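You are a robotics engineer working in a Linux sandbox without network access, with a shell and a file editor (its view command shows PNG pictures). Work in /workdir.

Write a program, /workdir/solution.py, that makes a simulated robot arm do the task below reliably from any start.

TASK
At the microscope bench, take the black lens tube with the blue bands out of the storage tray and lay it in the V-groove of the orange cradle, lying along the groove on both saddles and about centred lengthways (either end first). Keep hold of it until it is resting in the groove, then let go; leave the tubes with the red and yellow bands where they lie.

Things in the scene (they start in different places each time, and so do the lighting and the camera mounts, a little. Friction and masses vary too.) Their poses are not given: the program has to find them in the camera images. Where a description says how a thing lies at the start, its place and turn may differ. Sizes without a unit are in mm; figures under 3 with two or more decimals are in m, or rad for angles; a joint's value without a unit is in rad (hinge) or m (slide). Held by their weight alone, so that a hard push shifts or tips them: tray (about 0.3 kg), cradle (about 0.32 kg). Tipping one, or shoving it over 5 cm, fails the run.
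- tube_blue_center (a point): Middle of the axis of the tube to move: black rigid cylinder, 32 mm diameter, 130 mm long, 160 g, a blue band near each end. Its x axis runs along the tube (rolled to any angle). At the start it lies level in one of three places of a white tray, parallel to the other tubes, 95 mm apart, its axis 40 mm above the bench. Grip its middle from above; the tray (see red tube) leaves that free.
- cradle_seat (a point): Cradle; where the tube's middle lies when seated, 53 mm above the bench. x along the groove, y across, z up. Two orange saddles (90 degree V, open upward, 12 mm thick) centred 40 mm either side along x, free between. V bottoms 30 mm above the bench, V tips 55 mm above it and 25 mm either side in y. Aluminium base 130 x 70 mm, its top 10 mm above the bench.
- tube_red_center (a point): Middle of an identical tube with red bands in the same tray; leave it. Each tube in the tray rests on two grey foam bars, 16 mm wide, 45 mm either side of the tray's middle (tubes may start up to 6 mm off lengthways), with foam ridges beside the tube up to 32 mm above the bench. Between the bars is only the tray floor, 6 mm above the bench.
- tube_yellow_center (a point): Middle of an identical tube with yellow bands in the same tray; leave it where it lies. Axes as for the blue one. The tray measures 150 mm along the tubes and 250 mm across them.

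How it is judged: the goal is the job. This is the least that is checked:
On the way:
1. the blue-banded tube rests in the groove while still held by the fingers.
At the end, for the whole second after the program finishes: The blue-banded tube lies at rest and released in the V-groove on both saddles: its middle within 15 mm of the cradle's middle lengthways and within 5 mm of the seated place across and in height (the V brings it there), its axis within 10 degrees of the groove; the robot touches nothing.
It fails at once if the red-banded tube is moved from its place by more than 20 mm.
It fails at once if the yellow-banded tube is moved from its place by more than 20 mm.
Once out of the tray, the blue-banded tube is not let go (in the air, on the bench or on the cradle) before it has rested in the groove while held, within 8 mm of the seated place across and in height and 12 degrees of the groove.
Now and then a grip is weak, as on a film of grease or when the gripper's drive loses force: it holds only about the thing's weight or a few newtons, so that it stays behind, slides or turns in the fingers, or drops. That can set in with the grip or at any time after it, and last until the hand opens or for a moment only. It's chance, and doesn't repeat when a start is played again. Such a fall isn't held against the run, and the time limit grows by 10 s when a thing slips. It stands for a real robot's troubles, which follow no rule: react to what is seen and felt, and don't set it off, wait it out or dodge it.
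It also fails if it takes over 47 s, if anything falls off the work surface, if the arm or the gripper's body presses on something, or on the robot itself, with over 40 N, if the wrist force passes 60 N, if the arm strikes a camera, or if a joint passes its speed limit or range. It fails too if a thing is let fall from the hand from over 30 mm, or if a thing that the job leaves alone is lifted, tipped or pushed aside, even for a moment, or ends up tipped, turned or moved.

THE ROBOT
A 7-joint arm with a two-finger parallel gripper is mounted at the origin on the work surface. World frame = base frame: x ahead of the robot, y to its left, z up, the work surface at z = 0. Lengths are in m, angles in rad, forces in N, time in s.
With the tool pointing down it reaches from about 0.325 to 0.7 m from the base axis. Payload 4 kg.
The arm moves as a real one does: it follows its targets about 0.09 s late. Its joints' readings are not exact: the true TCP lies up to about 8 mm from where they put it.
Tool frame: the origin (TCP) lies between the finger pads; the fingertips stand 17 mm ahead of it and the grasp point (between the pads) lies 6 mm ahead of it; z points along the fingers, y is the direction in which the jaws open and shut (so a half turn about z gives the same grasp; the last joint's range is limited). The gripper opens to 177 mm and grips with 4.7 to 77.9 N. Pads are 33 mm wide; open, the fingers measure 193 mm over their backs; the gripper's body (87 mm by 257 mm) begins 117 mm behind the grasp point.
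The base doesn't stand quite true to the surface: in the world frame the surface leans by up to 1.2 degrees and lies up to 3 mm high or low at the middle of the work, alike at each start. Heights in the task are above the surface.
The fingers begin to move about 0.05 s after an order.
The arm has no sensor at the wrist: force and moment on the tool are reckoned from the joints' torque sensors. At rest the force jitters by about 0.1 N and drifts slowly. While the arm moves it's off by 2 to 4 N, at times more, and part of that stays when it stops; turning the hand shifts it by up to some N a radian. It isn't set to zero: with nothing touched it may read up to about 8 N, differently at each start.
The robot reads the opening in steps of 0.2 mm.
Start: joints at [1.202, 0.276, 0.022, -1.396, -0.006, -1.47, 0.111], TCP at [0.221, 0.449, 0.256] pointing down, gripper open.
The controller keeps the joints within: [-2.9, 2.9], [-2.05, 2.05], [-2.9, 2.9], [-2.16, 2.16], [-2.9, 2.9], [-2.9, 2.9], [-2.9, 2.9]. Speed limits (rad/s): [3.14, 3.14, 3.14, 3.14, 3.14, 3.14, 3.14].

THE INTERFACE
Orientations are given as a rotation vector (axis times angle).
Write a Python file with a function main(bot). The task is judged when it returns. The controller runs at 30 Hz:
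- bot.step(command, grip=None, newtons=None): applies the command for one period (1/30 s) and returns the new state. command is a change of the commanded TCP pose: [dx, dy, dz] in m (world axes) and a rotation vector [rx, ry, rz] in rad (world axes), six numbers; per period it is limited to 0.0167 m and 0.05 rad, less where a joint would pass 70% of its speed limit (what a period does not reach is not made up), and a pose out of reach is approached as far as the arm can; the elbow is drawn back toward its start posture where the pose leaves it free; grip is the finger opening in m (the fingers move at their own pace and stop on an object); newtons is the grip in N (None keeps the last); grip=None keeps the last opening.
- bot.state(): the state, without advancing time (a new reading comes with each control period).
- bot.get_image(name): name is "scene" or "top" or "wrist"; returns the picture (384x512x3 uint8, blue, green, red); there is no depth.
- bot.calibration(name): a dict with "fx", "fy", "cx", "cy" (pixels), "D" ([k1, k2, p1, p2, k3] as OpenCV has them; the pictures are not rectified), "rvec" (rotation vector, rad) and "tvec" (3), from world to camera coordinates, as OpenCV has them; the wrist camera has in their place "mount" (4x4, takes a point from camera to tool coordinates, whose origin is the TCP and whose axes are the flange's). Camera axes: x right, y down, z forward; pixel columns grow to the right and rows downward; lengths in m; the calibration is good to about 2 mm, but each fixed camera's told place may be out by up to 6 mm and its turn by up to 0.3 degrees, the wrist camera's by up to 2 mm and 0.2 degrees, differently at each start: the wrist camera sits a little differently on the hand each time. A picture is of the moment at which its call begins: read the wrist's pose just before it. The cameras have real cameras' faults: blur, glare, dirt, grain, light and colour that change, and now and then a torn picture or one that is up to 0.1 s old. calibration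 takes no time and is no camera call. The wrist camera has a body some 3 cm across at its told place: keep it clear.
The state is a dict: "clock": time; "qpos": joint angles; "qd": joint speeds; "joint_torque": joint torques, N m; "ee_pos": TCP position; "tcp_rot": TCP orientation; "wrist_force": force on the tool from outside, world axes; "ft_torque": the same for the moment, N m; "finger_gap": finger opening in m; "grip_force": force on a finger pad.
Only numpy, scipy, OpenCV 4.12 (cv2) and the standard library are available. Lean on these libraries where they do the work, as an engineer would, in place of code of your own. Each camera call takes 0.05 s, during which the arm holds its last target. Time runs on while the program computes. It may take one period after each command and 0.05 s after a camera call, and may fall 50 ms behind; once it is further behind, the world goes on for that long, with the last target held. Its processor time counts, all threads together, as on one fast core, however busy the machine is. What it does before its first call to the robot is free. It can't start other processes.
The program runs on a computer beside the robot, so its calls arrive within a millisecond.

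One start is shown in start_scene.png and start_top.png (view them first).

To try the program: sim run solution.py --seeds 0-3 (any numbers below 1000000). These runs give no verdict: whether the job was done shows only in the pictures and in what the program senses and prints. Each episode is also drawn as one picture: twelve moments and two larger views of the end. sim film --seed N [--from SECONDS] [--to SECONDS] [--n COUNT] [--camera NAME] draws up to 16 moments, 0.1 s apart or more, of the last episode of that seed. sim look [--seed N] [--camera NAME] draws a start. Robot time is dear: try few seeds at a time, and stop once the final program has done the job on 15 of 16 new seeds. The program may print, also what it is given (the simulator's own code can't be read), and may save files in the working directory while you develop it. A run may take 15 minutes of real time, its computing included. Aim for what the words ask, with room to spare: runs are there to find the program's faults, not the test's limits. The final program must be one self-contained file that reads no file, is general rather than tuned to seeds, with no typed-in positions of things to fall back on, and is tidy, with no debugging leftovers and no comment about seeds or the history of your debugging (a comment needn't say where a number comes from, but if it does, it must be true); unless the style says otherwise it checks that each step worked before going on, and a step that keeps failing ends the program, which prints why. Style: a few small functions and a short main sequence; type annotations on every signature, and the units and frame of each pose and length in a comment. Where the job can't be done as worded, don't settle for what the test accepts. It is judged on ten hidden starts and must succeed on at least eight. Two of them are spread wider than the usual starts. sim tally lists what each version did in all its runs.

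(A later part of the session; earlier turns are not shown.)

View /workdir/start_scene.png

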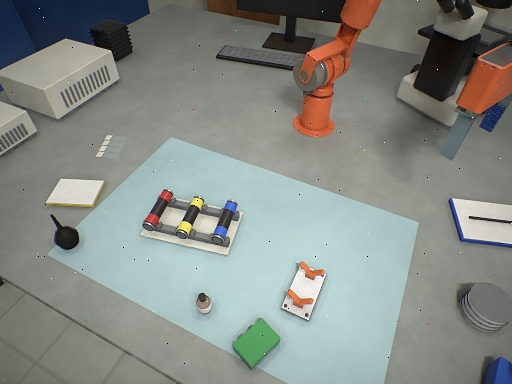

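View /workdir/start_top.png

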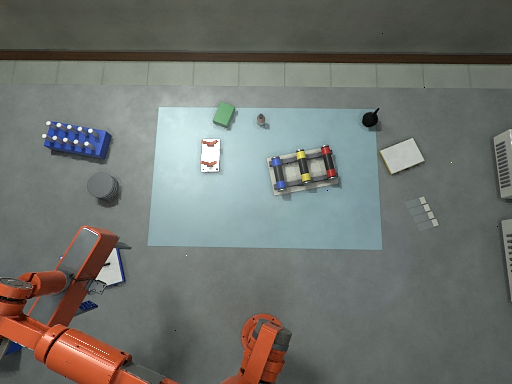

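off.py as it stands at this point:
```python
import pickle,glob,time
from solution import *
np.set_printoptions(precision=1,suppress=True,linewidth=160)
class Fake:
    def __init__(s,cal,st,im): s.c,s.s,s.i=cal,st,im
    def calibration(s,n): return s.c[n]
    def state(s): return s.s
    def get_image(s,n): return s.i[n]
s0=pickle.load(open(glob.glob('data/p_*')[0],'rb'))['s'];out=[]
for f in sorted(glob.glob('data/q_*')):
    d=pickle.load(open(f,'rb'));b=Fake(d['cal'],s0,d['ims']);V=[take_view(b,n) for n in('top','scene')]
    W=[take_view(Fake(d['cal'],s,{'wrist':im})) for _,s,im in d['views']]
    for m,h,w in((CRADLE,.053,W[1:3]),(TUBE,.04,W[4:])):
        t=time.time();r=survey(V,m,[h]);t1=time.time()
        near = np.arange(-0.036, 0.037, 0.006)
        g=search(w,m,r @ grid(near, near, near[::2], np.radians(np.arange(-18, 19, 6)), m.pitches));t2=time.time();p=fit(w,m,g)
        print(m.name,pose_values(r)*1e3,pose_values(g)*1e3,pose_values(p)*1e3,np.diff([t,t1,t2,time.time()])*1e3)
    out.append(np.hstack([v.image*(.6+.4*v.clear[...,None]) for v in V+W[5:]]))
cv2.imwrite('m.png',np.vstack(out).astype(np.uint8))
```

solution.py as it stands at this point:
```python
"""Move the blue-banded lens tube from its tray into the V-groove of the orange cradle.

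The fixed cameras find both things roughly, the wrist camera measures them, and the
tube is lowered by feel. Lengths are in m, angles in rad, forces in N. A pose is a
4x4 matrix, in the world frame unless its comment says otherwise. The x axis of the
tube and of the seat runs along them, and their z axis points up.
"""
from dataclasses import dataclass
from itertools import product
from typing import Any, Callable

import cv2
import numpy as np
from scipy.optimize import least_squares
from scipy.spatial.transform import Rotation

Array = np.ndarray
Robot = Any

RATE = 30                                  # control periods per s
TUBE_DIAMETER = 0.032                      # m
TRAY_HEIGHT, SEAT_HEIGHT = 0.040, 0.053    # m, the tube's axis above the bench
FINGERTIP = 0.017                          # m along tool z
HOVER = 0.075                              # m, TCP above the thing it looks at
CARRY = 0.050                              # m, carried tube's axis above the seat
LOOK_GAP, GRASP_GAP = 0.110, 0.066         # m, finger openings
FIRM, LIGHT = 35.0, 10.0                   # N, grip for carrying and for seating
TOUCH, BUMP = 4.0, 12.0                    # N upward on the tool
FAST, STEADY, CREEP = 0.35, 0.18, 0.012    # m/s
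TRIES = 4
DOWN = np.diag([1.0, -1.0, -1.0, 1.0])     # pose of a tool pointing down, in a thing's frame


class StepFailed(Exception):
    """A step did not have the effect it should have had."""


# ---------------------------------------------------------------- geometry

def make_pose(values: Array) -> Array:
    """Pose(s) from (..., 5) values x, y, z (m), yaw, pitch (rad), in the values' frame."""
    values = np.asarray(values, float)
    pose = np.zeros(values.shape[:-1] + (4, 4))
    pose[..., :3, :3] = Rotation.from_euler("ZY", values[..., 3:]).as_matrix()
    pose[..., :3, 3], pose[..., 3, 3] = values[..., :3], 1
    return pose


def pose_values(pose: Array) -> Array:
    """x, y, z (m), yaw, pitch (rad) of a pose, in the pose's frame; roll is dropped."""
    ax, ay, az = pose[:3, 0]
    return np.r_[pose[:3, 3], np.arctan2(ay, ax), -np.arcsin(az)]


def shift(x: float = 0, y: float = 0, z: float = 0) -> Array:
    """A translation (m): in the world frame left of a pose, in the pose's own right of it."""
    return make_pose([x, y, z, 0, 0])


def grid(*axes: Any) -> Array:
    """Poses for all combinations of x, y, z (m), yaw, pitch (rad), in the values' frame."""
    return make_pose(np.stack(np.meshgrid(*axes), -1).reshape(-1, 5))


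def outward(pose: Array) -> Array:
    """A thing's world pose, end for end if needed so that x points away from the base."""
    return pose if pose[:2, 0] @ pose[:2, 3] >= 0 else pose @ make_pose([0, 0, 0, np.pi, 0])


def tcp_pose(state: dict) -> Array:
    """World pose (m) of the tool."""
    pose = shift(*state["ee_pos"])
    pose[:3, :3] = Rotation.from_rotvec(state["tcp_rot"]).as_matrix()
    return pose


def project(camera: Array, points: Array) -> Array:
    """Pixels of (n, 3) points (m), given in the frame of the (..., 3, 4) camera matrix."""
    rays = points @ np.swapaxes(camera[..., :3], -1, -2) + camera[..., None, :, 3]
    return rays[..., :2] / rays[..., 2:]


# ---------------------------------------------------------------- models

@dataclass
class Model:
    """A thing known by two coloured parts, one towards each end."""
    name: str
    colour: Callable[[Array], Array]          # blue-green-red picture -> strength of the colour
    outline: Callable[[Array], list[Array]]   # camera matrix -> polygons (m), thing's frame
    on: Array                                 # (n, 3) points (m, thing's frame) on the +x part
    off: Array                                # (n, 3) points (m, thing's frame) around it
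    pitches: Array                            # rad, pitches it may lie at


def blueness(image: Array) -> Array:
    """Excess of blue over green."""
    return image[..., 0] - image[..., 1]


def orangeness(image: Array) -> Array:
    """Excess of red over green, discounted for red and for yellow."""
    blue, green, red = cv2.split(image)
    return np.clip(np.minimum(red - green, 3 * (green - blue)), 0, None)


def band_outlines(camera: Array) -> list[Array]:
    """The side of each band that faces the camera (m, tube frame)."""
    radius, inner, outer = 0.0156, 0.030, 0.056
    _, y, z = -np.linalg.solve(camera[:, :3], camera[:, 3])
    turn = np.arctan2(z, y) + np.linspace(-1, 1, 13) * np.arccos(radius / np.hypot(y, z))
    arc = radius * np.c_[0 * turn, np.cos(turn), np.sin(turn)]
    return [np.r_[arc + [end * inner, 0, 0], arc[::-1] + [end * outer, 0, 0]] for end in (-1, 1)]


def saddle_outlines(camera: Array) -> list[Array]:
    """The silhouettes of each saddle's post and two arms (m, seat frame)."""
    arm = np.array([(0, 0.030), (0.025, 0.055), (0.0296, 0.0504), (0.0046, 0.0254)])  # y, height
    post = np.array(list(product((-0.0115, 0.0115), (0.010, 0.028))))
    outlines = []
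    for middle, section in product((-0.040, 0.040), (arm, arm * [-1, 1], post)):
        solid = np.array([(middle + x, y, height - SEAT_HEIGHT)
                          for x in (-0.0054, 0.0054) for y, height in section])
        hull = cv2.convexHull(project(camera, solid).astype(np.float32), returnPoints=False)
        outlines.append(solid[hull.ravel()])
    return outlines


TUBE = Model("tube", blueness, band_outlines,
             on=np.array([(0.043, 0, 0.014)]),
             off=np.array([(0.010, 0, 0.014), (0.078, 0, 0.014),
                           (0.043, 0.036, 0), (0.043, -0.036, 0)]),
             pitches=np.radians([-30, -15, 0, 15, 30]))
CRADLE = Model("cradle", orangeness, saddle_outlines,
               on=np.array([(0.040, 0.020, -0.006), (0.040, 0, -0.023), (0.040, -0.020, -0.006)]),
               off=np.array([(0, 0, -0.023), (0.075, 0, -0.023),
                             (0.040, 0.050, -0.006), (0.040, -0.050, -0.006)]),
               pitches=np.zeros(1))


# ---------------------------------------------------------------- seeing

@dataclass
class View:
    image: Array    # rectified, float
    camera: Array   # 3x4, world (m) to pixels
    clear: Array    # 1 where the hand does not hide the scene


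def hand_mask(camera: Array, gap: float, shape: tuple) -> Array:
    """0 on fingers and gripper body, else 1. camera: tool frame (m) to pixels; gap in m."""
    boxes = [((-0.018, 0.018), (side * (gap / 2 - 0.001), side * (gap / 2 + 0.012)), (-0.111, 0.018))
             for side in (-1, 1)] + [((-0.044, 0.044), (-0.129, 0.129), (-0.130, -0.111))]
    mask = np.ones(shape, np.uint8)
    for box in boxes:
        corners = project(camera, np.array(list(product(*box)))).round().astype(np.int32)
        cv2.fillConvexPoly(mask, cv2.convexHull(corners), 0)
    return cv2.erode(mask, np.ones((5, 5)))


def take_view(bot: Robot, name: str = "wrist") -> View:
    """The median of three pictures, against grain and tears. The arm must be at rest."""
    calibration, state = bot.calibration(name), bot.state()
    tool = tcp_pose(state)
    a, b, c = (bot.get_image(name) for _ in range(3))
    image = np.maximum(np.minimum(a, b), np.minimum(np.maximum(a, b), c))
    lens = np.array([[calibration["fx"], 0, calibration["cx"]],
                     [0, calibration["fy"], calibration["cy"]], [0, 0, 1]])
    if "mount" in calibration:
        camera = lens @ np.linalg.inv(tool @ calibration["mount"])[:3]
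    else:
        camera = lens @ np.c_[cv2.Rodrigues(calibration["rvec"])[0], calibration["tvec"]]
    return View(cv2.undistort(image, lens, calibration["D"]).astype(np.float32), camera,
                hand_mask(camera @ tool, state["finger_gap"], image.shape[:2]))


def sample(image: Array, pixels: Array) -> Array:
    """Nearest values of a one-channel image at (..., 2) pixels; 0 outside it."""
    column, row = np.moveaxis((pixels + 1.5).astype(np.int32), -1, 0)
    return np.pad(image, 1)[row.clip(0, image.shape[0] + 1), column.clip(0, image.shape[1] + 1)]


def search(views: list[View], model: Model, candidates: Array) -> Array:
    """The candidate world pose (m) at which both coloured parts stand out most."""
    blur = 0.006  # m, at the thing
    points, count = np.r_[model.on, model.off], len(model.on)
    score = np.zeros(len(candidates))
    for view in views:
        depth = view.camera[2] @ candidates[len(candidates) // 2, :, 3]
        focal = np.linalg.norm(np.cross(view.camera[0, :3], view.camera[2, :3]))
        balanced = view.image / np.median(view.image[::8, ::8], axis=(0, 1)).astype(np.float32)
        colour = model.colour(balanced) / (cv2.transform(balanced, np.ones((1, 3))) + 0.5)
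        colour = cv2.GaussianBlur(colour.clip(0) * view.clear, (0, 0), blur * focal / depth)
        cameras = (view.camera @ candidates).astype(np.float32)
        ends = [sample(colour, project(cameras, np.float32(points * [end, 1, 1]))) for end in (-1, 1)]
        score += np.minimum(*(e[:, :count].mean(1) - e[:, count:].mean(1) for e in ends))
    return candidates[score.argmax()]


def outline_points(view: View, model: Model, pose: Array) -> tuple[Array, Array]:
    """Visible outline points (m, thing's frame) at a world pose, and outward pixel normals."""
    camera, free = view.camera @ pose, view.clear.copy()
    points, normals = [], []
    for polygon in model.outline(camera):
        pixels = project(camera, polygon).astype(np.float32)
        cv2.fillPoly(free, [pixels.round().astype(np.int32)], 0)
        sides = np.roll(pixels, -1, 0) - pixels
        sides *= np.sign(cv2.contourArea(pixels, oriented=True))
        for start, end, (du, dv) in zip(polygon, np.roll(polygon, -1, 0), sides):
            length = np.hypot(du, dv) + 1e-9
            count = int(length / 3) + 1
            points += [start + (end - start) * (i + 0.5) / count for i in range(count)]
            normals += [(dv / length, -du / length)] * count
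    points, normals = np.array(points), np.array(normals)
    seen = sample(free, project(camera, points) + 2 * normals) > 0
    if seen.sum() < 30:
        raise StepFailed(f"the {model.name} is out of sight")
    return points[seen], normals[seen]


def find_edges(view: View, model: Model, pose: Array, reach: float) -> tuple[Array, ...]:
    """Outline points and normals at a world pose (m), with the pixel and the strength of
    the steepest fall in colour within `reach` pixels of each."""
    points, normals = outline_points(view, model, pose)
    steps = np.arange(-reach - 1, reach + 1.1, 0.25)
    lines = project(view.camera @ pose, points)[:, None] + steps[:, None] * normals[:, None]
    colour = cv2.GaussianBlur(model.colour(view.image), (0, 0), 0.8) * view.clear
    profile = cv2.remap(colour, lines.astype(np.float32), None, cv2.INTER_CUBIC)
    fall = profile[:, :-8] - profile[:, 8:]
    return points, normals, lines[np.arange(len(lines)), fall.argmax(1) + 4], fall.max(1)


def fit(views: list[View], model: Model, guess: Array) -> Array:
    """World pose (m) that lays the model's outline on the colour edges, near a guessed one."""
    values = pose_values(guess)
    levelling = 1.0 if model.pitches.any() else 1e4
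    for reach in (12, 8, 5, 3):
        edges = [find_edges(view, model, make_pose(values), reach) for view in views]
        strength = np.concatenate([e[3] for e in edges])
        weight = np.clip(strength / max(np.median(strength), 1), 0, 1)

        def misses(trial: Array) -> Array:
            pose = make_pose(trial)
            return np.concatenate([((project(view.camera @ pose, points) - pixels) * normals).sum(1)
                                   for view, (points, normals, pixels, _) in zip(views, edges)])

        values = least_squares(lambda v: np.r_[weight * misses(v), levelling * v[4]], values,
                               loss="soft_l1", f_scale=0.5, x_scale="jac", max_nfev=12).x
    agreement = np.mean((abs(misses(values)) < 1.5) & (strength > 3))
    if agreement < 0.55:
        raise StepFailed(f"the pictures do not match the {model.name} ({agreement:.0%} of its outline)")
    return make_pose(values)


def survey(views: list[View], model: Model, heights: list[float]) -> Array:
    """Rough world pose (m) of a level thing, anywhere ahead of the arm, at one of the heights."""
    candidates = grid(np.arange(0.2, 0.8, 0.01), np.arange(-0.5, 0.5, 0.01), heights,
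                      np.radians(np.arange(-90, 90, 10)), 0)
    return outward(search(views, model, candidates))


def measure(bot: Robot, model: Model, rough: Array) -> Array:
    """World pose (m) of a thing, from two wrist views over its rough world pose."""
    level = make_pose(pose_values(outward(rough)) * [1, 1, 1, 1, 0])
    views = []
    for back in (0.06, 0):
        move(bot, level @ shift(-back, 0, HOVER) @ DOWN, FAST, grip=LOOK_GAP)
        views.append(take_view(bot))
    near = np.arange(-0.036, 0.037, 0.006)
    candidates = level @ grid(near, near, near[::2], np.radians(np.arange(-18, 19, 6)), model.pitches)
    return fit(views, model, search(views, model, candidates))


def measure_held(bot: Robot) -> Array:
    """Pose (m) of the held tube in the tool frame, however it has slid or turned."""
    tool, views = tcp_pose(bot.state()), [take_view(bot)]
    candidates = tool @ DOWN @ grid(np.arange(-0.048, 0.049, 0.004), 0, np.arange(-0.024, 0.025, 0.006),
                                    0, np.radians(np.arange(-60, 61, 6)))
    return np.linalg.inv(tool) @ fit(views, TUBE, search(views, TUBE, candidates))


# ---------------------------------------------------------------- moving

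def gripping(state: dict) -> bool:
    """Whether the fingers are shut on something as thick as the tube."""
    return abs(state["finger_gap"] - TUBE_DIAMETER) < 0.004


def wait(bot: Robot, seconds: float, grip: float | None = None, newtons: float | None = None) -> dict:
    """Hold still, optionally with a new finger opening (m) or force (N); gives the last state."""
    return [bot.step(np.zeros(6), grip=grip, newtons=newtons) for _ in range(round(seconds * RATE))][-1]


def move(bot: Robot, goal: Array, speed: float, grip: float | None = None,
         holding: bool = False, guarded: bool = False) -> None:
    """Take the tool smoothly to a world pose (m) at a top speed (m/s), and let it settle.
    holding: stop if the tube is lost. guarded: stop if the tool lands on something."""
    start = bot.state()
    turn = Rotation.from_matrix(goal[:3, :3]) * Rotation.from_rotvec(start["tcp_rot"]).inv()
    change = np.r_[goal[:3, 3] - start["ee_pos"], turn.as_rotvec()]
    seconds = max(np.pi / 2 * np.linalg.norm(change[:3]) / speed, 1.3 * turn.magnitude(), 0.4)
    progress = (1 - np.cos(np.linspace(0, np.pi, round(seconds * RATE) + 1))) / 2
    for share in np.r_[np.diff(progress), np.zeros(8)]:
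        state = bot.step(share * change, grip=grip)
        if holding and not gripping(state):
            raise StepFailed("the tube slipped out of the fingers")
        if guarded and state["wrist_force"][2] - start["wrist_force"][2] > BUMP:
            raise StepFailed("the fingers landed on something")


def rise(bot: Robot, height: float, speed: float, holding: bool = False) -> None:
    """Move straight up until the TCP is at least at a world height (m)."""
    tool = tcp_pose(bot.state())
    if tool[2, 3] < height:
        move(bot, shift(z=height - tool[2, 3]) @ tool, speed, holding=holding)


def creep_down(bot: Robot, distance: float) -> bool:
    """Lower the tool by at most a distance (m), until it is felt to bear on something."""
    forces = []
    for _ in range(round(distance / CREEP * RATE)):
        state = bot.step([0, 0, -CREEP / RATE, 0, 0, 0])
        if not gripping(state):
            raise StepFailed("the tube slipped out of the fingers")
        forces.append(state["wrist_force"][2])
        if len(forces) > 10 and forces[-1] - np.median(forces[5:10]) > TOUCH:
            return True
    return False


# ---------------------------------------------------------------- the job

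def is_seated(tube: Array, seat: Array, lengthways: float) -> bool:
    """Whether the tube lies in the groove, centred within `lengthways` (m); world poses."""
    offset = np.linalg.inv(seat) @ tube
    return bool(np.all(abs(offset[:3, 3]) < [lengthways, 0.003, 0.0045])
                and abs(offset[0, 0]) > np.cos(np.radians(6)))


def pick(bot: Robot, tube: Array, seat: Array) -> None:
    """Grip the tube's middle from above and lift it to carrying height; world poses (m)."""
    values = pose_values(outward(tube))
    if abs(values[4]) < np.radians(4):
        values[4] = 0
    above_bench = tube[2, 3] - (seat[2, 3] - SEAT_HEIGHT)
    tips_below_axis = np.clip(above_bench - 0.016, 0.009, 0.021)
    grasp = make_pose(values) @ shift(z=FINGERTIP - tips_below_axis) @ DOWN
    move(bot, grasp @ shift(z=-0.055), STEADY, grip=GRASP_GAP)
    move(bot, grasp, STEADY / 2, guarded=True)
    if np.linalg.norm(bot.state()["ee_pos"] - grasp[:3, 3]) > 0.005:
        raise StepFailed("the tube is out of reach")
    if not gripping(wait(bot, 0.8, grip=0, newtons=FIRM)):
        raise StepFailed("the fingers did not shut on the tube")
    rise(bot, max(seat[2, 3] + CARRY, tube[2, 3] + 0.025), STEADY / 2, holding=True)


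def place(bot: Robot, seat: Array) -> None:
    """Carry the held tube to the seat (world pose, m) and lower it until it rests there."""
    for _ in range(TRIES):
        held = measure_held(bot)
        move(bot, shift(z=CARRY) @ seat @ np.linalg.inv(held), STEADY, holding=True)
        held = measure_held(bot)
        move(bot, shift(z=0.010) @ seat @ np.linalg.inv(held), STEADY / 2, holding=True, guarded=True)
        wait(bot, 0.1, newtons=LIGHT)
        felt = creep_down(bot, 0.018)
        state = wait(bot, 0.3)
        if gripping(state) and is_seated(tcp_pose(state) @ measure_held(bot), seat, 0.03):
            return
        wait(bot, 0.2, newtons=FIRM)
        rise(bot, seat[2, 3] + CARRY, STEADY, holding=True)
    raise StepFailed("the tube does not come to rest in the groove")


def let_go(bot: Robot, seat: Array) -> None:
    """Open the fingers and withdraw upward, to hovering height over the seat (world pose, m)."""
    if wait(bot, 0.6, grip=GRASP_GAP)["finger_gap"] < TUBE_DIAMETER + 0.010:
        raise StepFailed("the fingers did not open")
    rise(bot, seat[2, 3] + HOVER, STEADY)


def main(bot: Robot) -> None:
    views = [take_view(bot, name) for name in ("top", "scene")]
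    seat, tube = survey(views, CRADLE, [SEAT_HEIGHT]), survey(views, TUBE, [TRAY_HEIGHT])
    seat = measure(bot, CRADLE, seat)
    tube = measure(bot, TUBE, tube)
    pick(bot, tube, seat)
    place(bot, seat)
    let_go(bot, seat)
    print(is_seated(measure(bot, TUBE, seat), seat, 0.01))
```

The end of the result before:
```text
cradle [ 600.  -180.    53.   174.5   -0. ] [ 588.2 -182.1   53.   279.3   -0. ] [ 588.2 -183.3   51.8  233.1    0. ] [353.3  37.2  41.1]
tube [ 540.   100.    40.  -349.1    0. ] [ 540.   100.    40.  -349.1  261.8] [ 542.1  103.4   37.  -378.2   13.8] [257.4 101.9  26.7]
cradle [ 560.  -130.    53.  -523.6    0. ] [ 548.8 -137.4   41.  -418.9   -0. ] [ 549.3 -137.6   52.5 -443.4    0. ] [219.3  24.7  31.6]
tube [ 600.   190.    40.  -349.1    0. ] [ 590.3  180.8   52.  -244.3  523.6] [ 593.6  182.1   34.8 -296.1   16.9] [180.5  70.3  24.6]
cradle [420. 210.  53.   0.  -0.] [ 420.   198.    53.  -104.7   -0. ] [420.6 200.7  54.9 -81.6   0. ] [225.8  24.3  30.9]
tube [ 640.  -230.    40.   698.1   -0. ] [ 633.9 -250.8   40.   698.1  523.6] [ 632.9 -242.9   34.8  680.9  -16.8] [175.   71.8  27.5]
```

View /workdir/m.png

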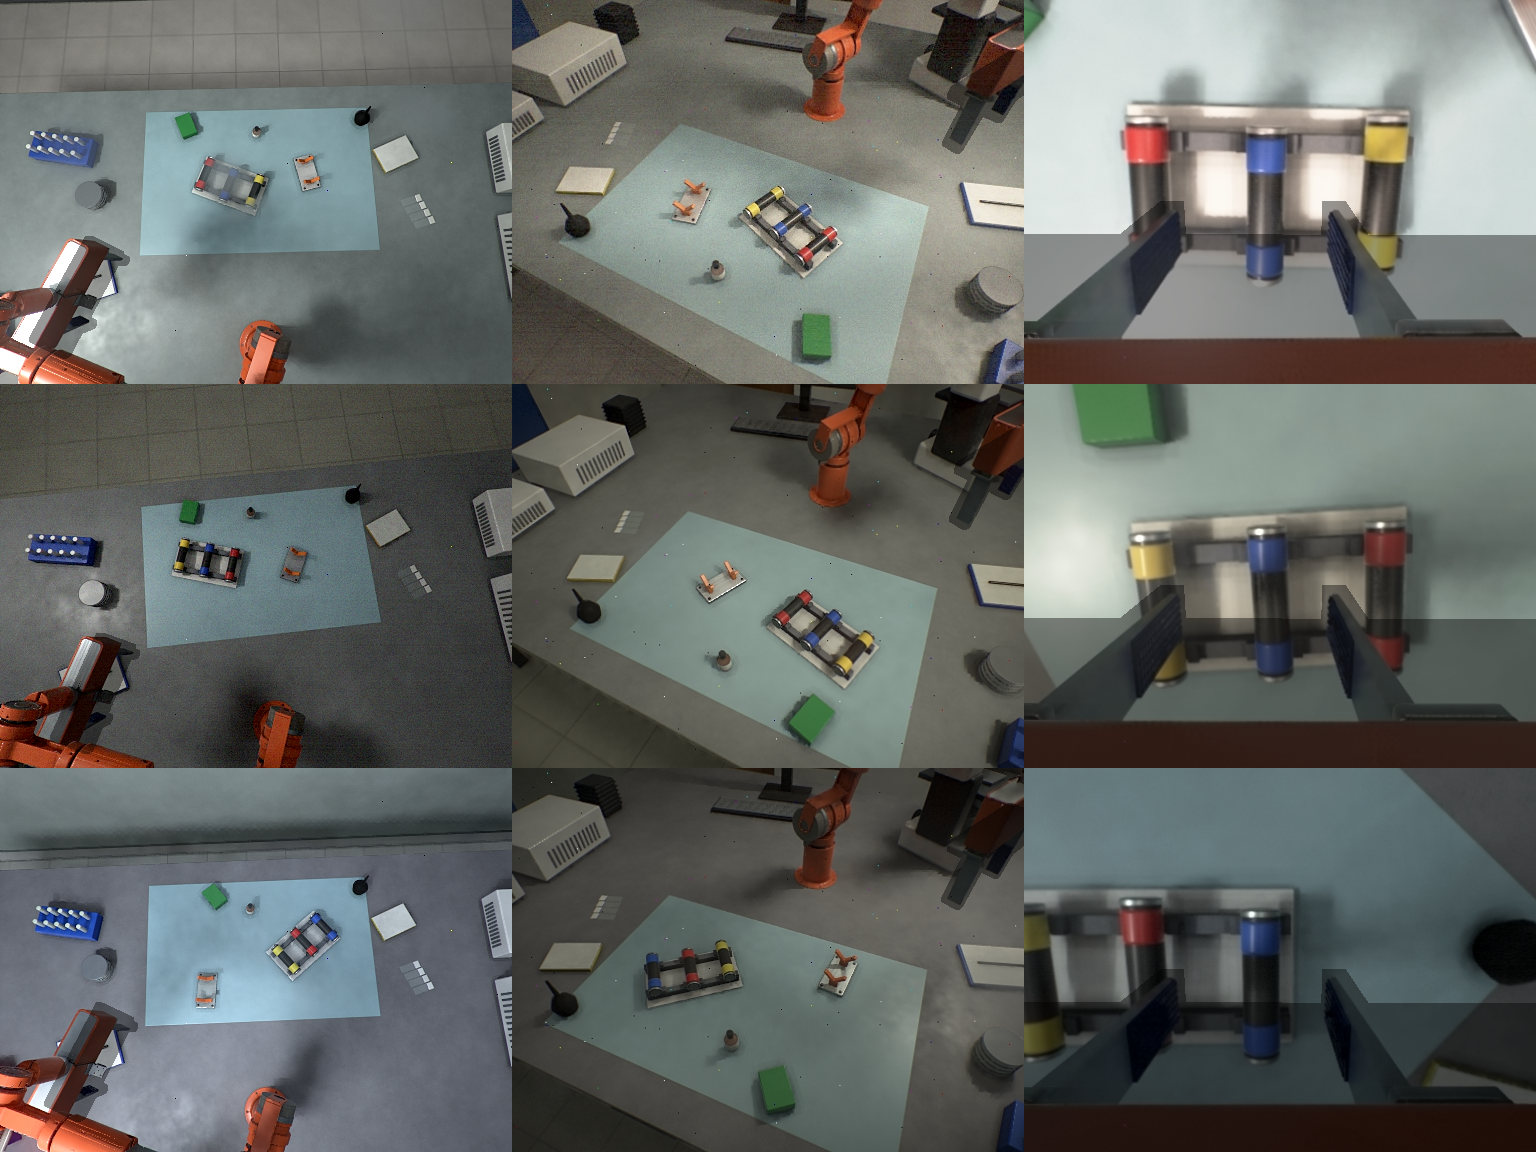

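```bash
cd /workdir; sed -i 's/(-0.130, -0.111))\]/(-0.165, -0.155))]/; s/(-0.111, 0.018))/(-0.130, 0.018))/' solution.py; python3 off.py; cat solution.py harness.txt > dev.py; sim run dev.py --seeds 0-2
```

```text
cradle [ 600.  -180.    53.   174.5   -0. ] [ 588.2 -182.1   53.   279.3   -0. ] [ 588.3 -183.5   51.7  236.7    0. ] [277.2  28.2  34.4]
tube [ 540.   100.    40.  -349.1    0. ] [ 540.   100.    40.  -349.1  261.8] [ 542.   103.3   37.2 -375.5   22.1] [211.4 102.8  39. ]
cradle [ 560.  -130.    53.  -523.6    0. ] [ 548.8 -137.4   41.  -418.9   -0. ] [ 549.2 -137.6   51.9 -443.8    0. ] [256.5  33.9  47.3]
tube [ 600.   190.    40.  -349.1    0. ] [ 584.6  182.8   28.  -244.3  523.6] [ 593.4  182.1   35.3 -296.8   33.4] [231.2  71.7  28.6]
cradle [420. 210.  53.   0.  -0.] [ 420.   198.    53.  -104.7   -0. ] [420.5 200.9  54.5 -84.2   0. ] [279.3  33.5  44.8]
tube [ 640.  -230.    40.   698.1   -0. ] [ 633.9 -250.8   40.   698.1  523.6] [ 633.  -243.4   35.3  690.9    1.4] [235.9  98.3  33.2]
seed 0: ran (22.41 s, 0.56 s of it while the program computed)
  peaks (forces smoothed over 0.04 s; joint_speed as a share of its limit): {'wrist_N': 6.61, 'joint_speed': 0.39}
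  printed:
    survey cradle [ 600.  -180.    53.   174.5   -0. ]
    survey tube [ 540.   100.    40.  -349.1    0. ]
    5.2 cradle guess [ 588.2 -182.1   53.   279.3   -0. ] fit [ 587.6 -182.9   51.   233.4    0. ] tool [-11.3   0.  -77.8  61.4   0.3]
    7.9 tube guess [ 540.   100.    40.  -349.1  261.8] fit [ 542.   103.3   36.2 -373.4   49.2] tool [  2.3   3.2 -79.  -28.7  47.7]
    12.2 tube guess [ 530.9  107.8   83.8 -373.3   -0.8] fit [ 542.3  102.5  108.3 -375.6    2.9] tool [ 0.5 -0.8  6.4 -2.3  3.9]
    15.2 tube guess [ 582.9 -183.4   88.6  237.6  415.1] fit [ 587.9 -182.8  101.3  233.7   -7.2] tool [ 1.  -0.5  6.8 -3.6 -3.6]
    17.8 tube guess [ 582.8 -184.2   36.8  235.   106.9] fit [ 587.9 -183.4   49.6  233.1   -7.4] tool [ 1.1 -0.4  6.9 -2.  -9.5]
      seated True [ 0.2 -0.6 -1.4 -0.3 -7.4]
    21.0 tube guess [ 588.9 -188.7   51.   233.4  261.8] fit [ 587.7 -182.7   49.1  239.6   18.4] tool [  2.1   0.6 -76.9   6.5  15.6]
      seated True [ 0.1  0.2 -1.9  6.2 18.4]
    True
    key 47613
seed 1: ran (23.37 s, 0.86 s of it while the program computed)
  peaks (forces smoothed over 0.04 s; joint_speed as a share of its limit): {'wrist_N': 6.94, 'joint_speed': 0.36}
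  printed:
    survey cradle [420. 210.  53.   0.  -0.]
    survey tube [ 640.  -230.    40.   698.1   -0. ]
    3.6 cradle guess [ 420.   198.    53.  -104.7   -0. ] fit [421.2 200.1  54.1 -84.6   0. ] tool [  2.2 -10.3 -74.2 -86.6  -1.3]
    7.2 tube guess [ 633.9 -250.8   40.   698.1  523.6] fit [ 632.3 -243.3   33.7  692.5   25.4] tool [-13.2  -6.2 -80.8  -3.6  23.1]
    11.6 tube guess [ 629.7 -244.5   98.5  694.7   -0.3] fit [ 631.5 -241.2  106.1  694.6   -5.8] tool [-0.5  1.3  1.5  0.1 -5.5]
    16.3 tube guess [413.5 200.   85.3 -83.5 213.9] fit [420.8 200.5 102.4 -87.3   3. ] tool [-0.7  1.  -0.9 -3.9 -1.5]
    18.8 tube guess [411.3 200.3  29.7 -81.3 208.6] fit [422.9 200.4  53.7 -84.5  -9.5] tool [-0.5  1.1 -0.1 -2.6 -8.6]
      seated True [ 1.7  0.4 -0.5  0.  -9.5]
    22.0 tube guess [421.2 200.1  54.1  20.1 261.8] fit [422.3 201.1  52.1 -82.1  15.7] tool [  2.5   2.4 -76.5   1.7  13.3]
      seated True [ 1.1  1.1 -2.   2.5 15.7]
    True
    key 77194
seed 2: ran (22.1 s, 0.38 s of it while the program computed)
  peaks (forces smoothed over 0.04 s; joint_speed as a share of its limit): {'wrist_N': 12.04, 'joint_speed': 0.24}
  printed:
    survey cradle [ 560.  -130.    53.  -523.6    0. ]
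    survey tube [ 600.   190.    40.  -349.1    0. ]
    4.7 cradle guess [ 548.8 -137.4   41.  -418.9   -0. ] fit [ 548.4 -137.5   50.7 -442.7    0. ] tool [ -5.1 -11.2 -76.8  81.7  -2.2]
    7.5 tube guess [ 590.3  180.8   28.  -244.3  261.8] fit [ 593.6  182.2   35.5 -298.4   35.2] tool [ -2.   -9.3 -79.   48.9  32.4]
    11.8 tube guess [ 589.8  183.3  100.9 -298.7  732.7] fit [ 594.   181.4  106.3 -304.    -6.8] tool [ 0.6 -0.6  5.3 -5.1 -6.4]
    15.1 tube guess [ 548.3 -136.4   95.4 -437.     6.3] fit [ 549.1 -137.6  101.7 -444.8  -22.1] tool [  1.1  -0.7   6.4  -7.6 -28.4]
    17.6 tube guess [ 547.5 -135.9   44.  -436.9   27.9] fit [ 548.4 -137.1   50.9 -445.7  -20.2] tool [  1.1  -0.6   6.9  -8.7 -48.1]
      seated True [ -0.1   0.4   0.2  -3.  -20.2]
    20.8 tube guess [ 543.  -134.9   38.7 -442.7  261.8] fit [ 547.2 -136.    46.5 -435.5   51.9] tool [ -0.    0.5 -78.9   7.3  49.6]
      seated True [-1.6  0.8 -4.2  7.2 51.9]
    True
    key 98854
seed 0 drawn, picture: /workdir/pics/film_8_0.png
seed 1 drawn, picture: /workdir/pics/film_8_1.png
seed 2 drawn, picture: /workdir/pics/film_8_2.png
3 run
```

```bash
cd /workdir; python3 -c "import matplotlib; print(matplotlib.__version__)"; cat > show.py <<'E'
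import sys,pickle,__main__
from solution import *
import solution
__main__.View=View
class U(pickle.Unpickler):
    def find_class(s,m,n): return View if n=='View' else super().find_class(m,n)
def load(k): return U(open(f'data/r_{k}.pkl','rb')).load()
def overlay(rec,k=-1,z=2):
    name,V,g,p,st=rec;v=V[k];v=View(v.image.astype(np.float32),v.camera,v.clear);m=TUBE if name=='tube' else CRADLE
    im=cv2.resize((v.image*(.7+.3*v.clear[...,None])).astype(np.uint8),None,fx=z,fy=z,interpolation=cv2.INTER_CUBIC)
    q=g if p is None else p
    for poly in m.outline(v.camera@q):
        for u in project(v.camera@q,poly): cv2.circle(im,tuple(np.round(u*z+(z-1)/2).astype(int)),1,(0,255,0) if p is not None else (0,0,255),-1)
    return im[40*z:360*z,150*z:330*z]
def plot(d,t0,t1):
    L=[x[3] for x in d['log'] if t0<=x[3]['clock']<=t1];t=np.array([s['clock'] for s in L]);out=[]
    for n,y in(('Fz',[s['wrist_force'][2] for s in L]),('z',[s['ee_pos'][2]*1e3 for s in L]),('gap',[s['finger_gap']*1e3 for s in L]),('grip',[s['grip_force'] for s in L])):
        y=np.array(y);im=np.full((170,900,3),255,np.uint8)
        for k in range(int(t0),int(t1)+1): x=int((k-t0)/(t1-t0)*900);cv2.line(im,(x,0),(x,170),(220,220,220));cv2.putText(im,str(k),(x,165),0,.4,(0,0,0))
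        cv2.polylines(im,[np.c_[(t-t0)/(t1-t0)*900,155-(y-y.min())/(np.ptp(y)+1e-9)*140].astype(np.int32)],False,(200,0,0));cv2.putText(im,f'{n} {y.min():.1f}..{y.max():.1f}',(0,12),0,.5,(0,0,255));out.append(im)
    return np.vstack(out)
E
python3 - <<'E'
from show import *
np.set_printoptions(precision=2,suppress=True,linewidth=160)
D=[load(k) for k in(47613,77194,98854)]
cv2.imwrite('m.png',np.vstack([np.hstack([overlay(r) for r in d['fits'][1:]]) for d in (D[0],D[2])]))
cv2.imwrite('m2.png',np.hstack([plot(d,7,20) for d in (D[0],D[2])]))
for d in D[::2]:
  for c,g,n,s in d['log']:
    if abs(c[2]+CREEP/RATE)<1e-9 or 17.2<s['clock']<17.7: print(round(s['clock'],2),s['ee_pos']*1e3,s['wrist_force'],round(s['grip_force'],1),s['finger_gap'])
  print()
E
```

View /workdir/m.png

View /workdir/m2.png

View /workdir/pics/film_8_2.png

```text
16.27 [ 586.27 -182.36   54.45] [ 2.9   1.68 -5.53] 10.0 0.031672
16.3 [ 586.28 -182.37   54.38] [ 2.84  1.69 -5.67] 10.0 0.031672
16.33 [ 586.43 -182.41   54.18] [ 2.32  1.8  -5.19] 10.0 0.031672
16.37 [ 586.55 -182.43   53.88] [ 2.31  1.5  -5.18] 10.0 0.031672
16.4 [ 586.51 -182.41   53.48] [ 2.18  1.41 -5.7 ] 10.0 0.031672
16.43 [ 586.43 -182.36   53.02] [ 2.54  1.38 -5.64] 10.0 0.031672
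16.47 [ 586.38 -182.35   52.57] [ 3.01  1.45 -5.8 ] 10.0 0.031672
16.5 [ 586.35 -182.34   52.13] [ 3.46  1.86 -6.15] 10.0 0.031672
16.53 [ 586.34 -182.33   51.71] [ 3.32  1.5  -5.93] 10.0 0.031672
16.57 [ 586.33 -182.33   51.3 ] [ 3.73  1.94 -5.98] 10.0 0.031672
16.6 [ 586.32 -182.33   50.89] [ 3.56  1.82 -5.77] 10.0 0.031672
16.63 [ 586.31 -182.32   50.48] [ 3.09  1.92 -6.06] 10.0 0.031672
16.67 [ 586.31 -182.32   50.08] [ 3.17  2.02 -6.18] 10.0 0.031672
16.7 [ 586.31 -182.32   49.68] [ 2.85  1.99 -6.17] 10.0 0.031672
16.73 [ 586.3  -182.32   49.27] [ 3.02  2.06 -5.98] 10.0 0.031672
16.77 [ 586.3  -182.32   48.88] [ 2.94  1.76 -6.61] 10.0 0.031672
16.8 [ 586.3  -182.32   48.47] [ 3.28  1.72 -6.69] 10.0 0.031672
16.83 [ 586.29 -182.31   48.07] [ 3.25  1.79 -6.59] 10.0 0.031672
16.87 [ 586.3  -182.32   47.67] [ 3.51  1.62 -6.3 ] 10.0 0.031672
16.9 [ 586.3  -182.32   47.28] [ 3.95  1.25 -6.13] 10.0 0.031672
16.93 [ 586.3  -182.32   46.88] [ 3.85  0.8  -6.36] 10.0 0.031672
16.97 [ 586.29 -182.32   46.48] [ 3.35  0.51 -6.55] 10.0 0.031672
17.0 [ 586.3  -182.31   46.08] [ 3.74  0.34 -6.2 ] 10.0 0.031672
17.03 [ 586.3  -182.31   45.68] [ 3.62  0.67 -5.58] 10.0 0.031672
17.07 [ 586.3  -182.31   45.28] [ 3.75  0.85 -5.66] 10.0 0.031672
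17.1 [ 586.3  -182.31   44.88] [ 3.93  1.05 -5.52] 10.0 0.031672
17.13 [ 586.29 -182.31   44.47] [ 3.6   0.77 -5.22] 10.0 0.031672
17.17 [ 586.3  -182.32   44.08] [ 3.43  0.83 -5.13] 10.0 0.031672
17.2 [ 586.43 -182.52   43.83] [ 3.75  0.41 -4.84] 10.0 0.031672
17.23 [ 586.49 -182.78   43.55] [ 3.54 -0.1  -4.17] 10.0 0.031672
17.27 [ 586.55 -183.07   43.22] [ 3.63 -0.64 -4.62] 10.0 0.031672
17.3 [ 586.66 -183.25   42.91] [ 3.7  -0.43 -3.59] 10.0 0.031672
17.33 [ 586.66 -183.28   42.82] [ 3.36 -0.16 -1.53] 10.0 0.031672
17.37 [ 586.67 -183.28   42.77] [ 2.56 -0.03  1.3 ] 10.0 0.031672
17.4 [ 586.68 -183.28   42.76] [ 2.08 -0.02  2.42] 10.0 0.031672
17.43 [ 586.67 -183.28   42.74] [ 2.14 -0.06  2.86] 10.0 0.031672
17.47 [ 586.66 -183.29   42.74] [ 2.03 -0.28  2.97] 10.0 0.031672
17.5 [ 586.68 -183.28   42.74] [ 1.84 -0.42  2.82] 10.0 0.031672
17.53 [ 586.67 -183.28   42.74] [ 2.01 -0.33  2.49] 10.0 0.031672
17.57 [ 586.67 -183.28   42.74] [ 1.96 -0.29  2.31] 10.0 0.031672
17.6 [ 586.67 -183.29   42.74] [ 1.97 -0.53  2.37] 10.0 0.031672
17.63 [ 586.67 -183.28   42.75] [ 2.05 -0.31  2.28] 10.0 0.031672

16.15 [ 547.06 -136.35   54.2 ] [-2.51  0.04 -3.92] 10.0 0.031672
16.18 [ 547.05 -136.34   54.13] [-2.36 -0.01 -3.76] 10.0 0.031672
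16.22 [ 547.11 -136.36   53.99] [-2.24 -0.4  -3.57] 10.0 0.031672
16.25 [ 547.17 -136.36   53.82] [-2.05 -0.24 -4.06] 10.0 0.031672
16.28 [ 547.22 -136.36   53.64] [-1.84 -0.41 -4.35] 10.0 0.031672
16.32 [ 547.26 -136.37   53.44] [-2.06 -0.2  -4.  ] 10.0 0.031672
16.35 [ 547.31 -136.38   53.16] [-1.78 -0.17 -4.  ] 10.0 0.031672
16.38 [ 547.32 -136.38   52.77] [-2.27 -0.36 -4.3 ] 10.0 0.031672
16.42 [ 547.28 -136.36   52.34] [-1.72 -0.21 -4.46] 10.0 0.031672
16.45 [ 547.25 -136.35   51.91] [-1.59  0.11 -4.56] 10.0 0.031672
16.48 [ 547.23 -136.35   51.47] [-1.35 -0.31 -4.06] 10.0 0.031672
16.52 [ 547.21 -136.35   51.03] [-1.22 -0.47 -4.45] 10.0 0.031672
16.55 [ 547.19 -136.35   50.59] [-0.86 -0.43 -4.04] 10.0 0.031672
16.58 [ 547.18 -136.34   50.15] [-1.69  0.15 -4.08] 10.0 0.031672
16.62 [ 547.17 -136.34   49.72] [-2.04  0.18 -4.37] 10.0 0.031672
16.65 [ 547.15 -136.34   49.29] [-1.62 -0.26 -4.26] 10.0 0.031672
16.68 [ 547.14 -136.34   48.86] [-1.58 -0.5  -4.64] 10.0 0.031672
16.72 [ 547.14 -136.34   48.44] [-1.27 -0.61 -4.58] 10.0 0.031672
16.75 [ 547.12 -136.34   48.02] [-1.65 -1.   -4.59] 10.0 0.031672
16.78 [ 547.12 -136.34   47.6 ] [-1.85 -1.32 -4.71] 10.0 0.031672
16.82 [ 547.12 -136.34   47.2 ] [-1.96 -1.37 -4.71] 10.0 0.031672
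16.85 [ 547.11 -136.34   46.78] [-1.8  -1.26 -4.65] 10.0 0.031672
16.88 [ 547.11 -136.34   46.37] [-2.07 -1.45 -4.48] 10.0 0.031672
16.92 [ 547.12 -136.33   45.97] [-1.92 -1.5  -3.77] 10.0 0.031672
16.95 [ 547.27 -136.24   45.64] [-2.03 -1.37 -3.39] 10.0 0.031672
16.98 [ 547.57 -136.07   45.31] [-1.5  -1.05 -3.8 ] 10.0 0.031672
17.02 [ 547.57 -136.03   45.03] [-1.84 -0.84 -2.61] 10.0 0.031672
17.05 [ 547.51 -136.09   44.86] [-2.29 -1.06 -1.33] 10.0 0.031672
17.08 [ 547.47 -136.07   44.62] [-2.51 -0.45 -0.9 ] 10.0 0.031672
17.12 [ 547.42 -136.02   44.25] [-2.49  0.38  1.44] 10.0 0.031672
17.22 [ 547.5  -135.93   44.05] [-4.15  0.64  5.09] 10.0 0.031672
17.25 [ 547.5  -135.92   44.05] [-4.18  0.64  5.31] 10.0 0.031672
17.28 [ 547.5  -135.93   44.03] [-4.47  0.58  5.69] 10.0 0.031672
17.32 [ 547.5  -135.93   44.03] [-4.57  0.79  5.99] 10.0 0.031672
17.35 [ 547.5  -135.93   44.03] [-4.49  0.94  6.47] 10.0 0.031672
17.38 [ 547.51 -135.94   44.03] [-4.83  0.92  6.57] 10.0 0.031672
17.42 [ 547.5  -135.93   44.01] [-4.83  1.    6.95] 10.0 0.031672
17.6 [ 547.51 -135.94   44.  ] [-5.05  0.96  7.59] 10.0 0.031672
17.63 [ 547.72 -136.03   43.76] [-2.37 -1.12 -3.24] 0.0 0.032528
17.67 [ 548.17 -136.31   42.77] [-2.43 -1.06 -5.41] 0.0 0.035952

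Traceback (most recent call last):
  File "<string>", line 1, in <module>
    import matplotlib; print(matplotlib.__version__)
    ^^^^^^^^^^^^^^^^^
ModuleNotFoundError: No module named 'matplotlib'
```

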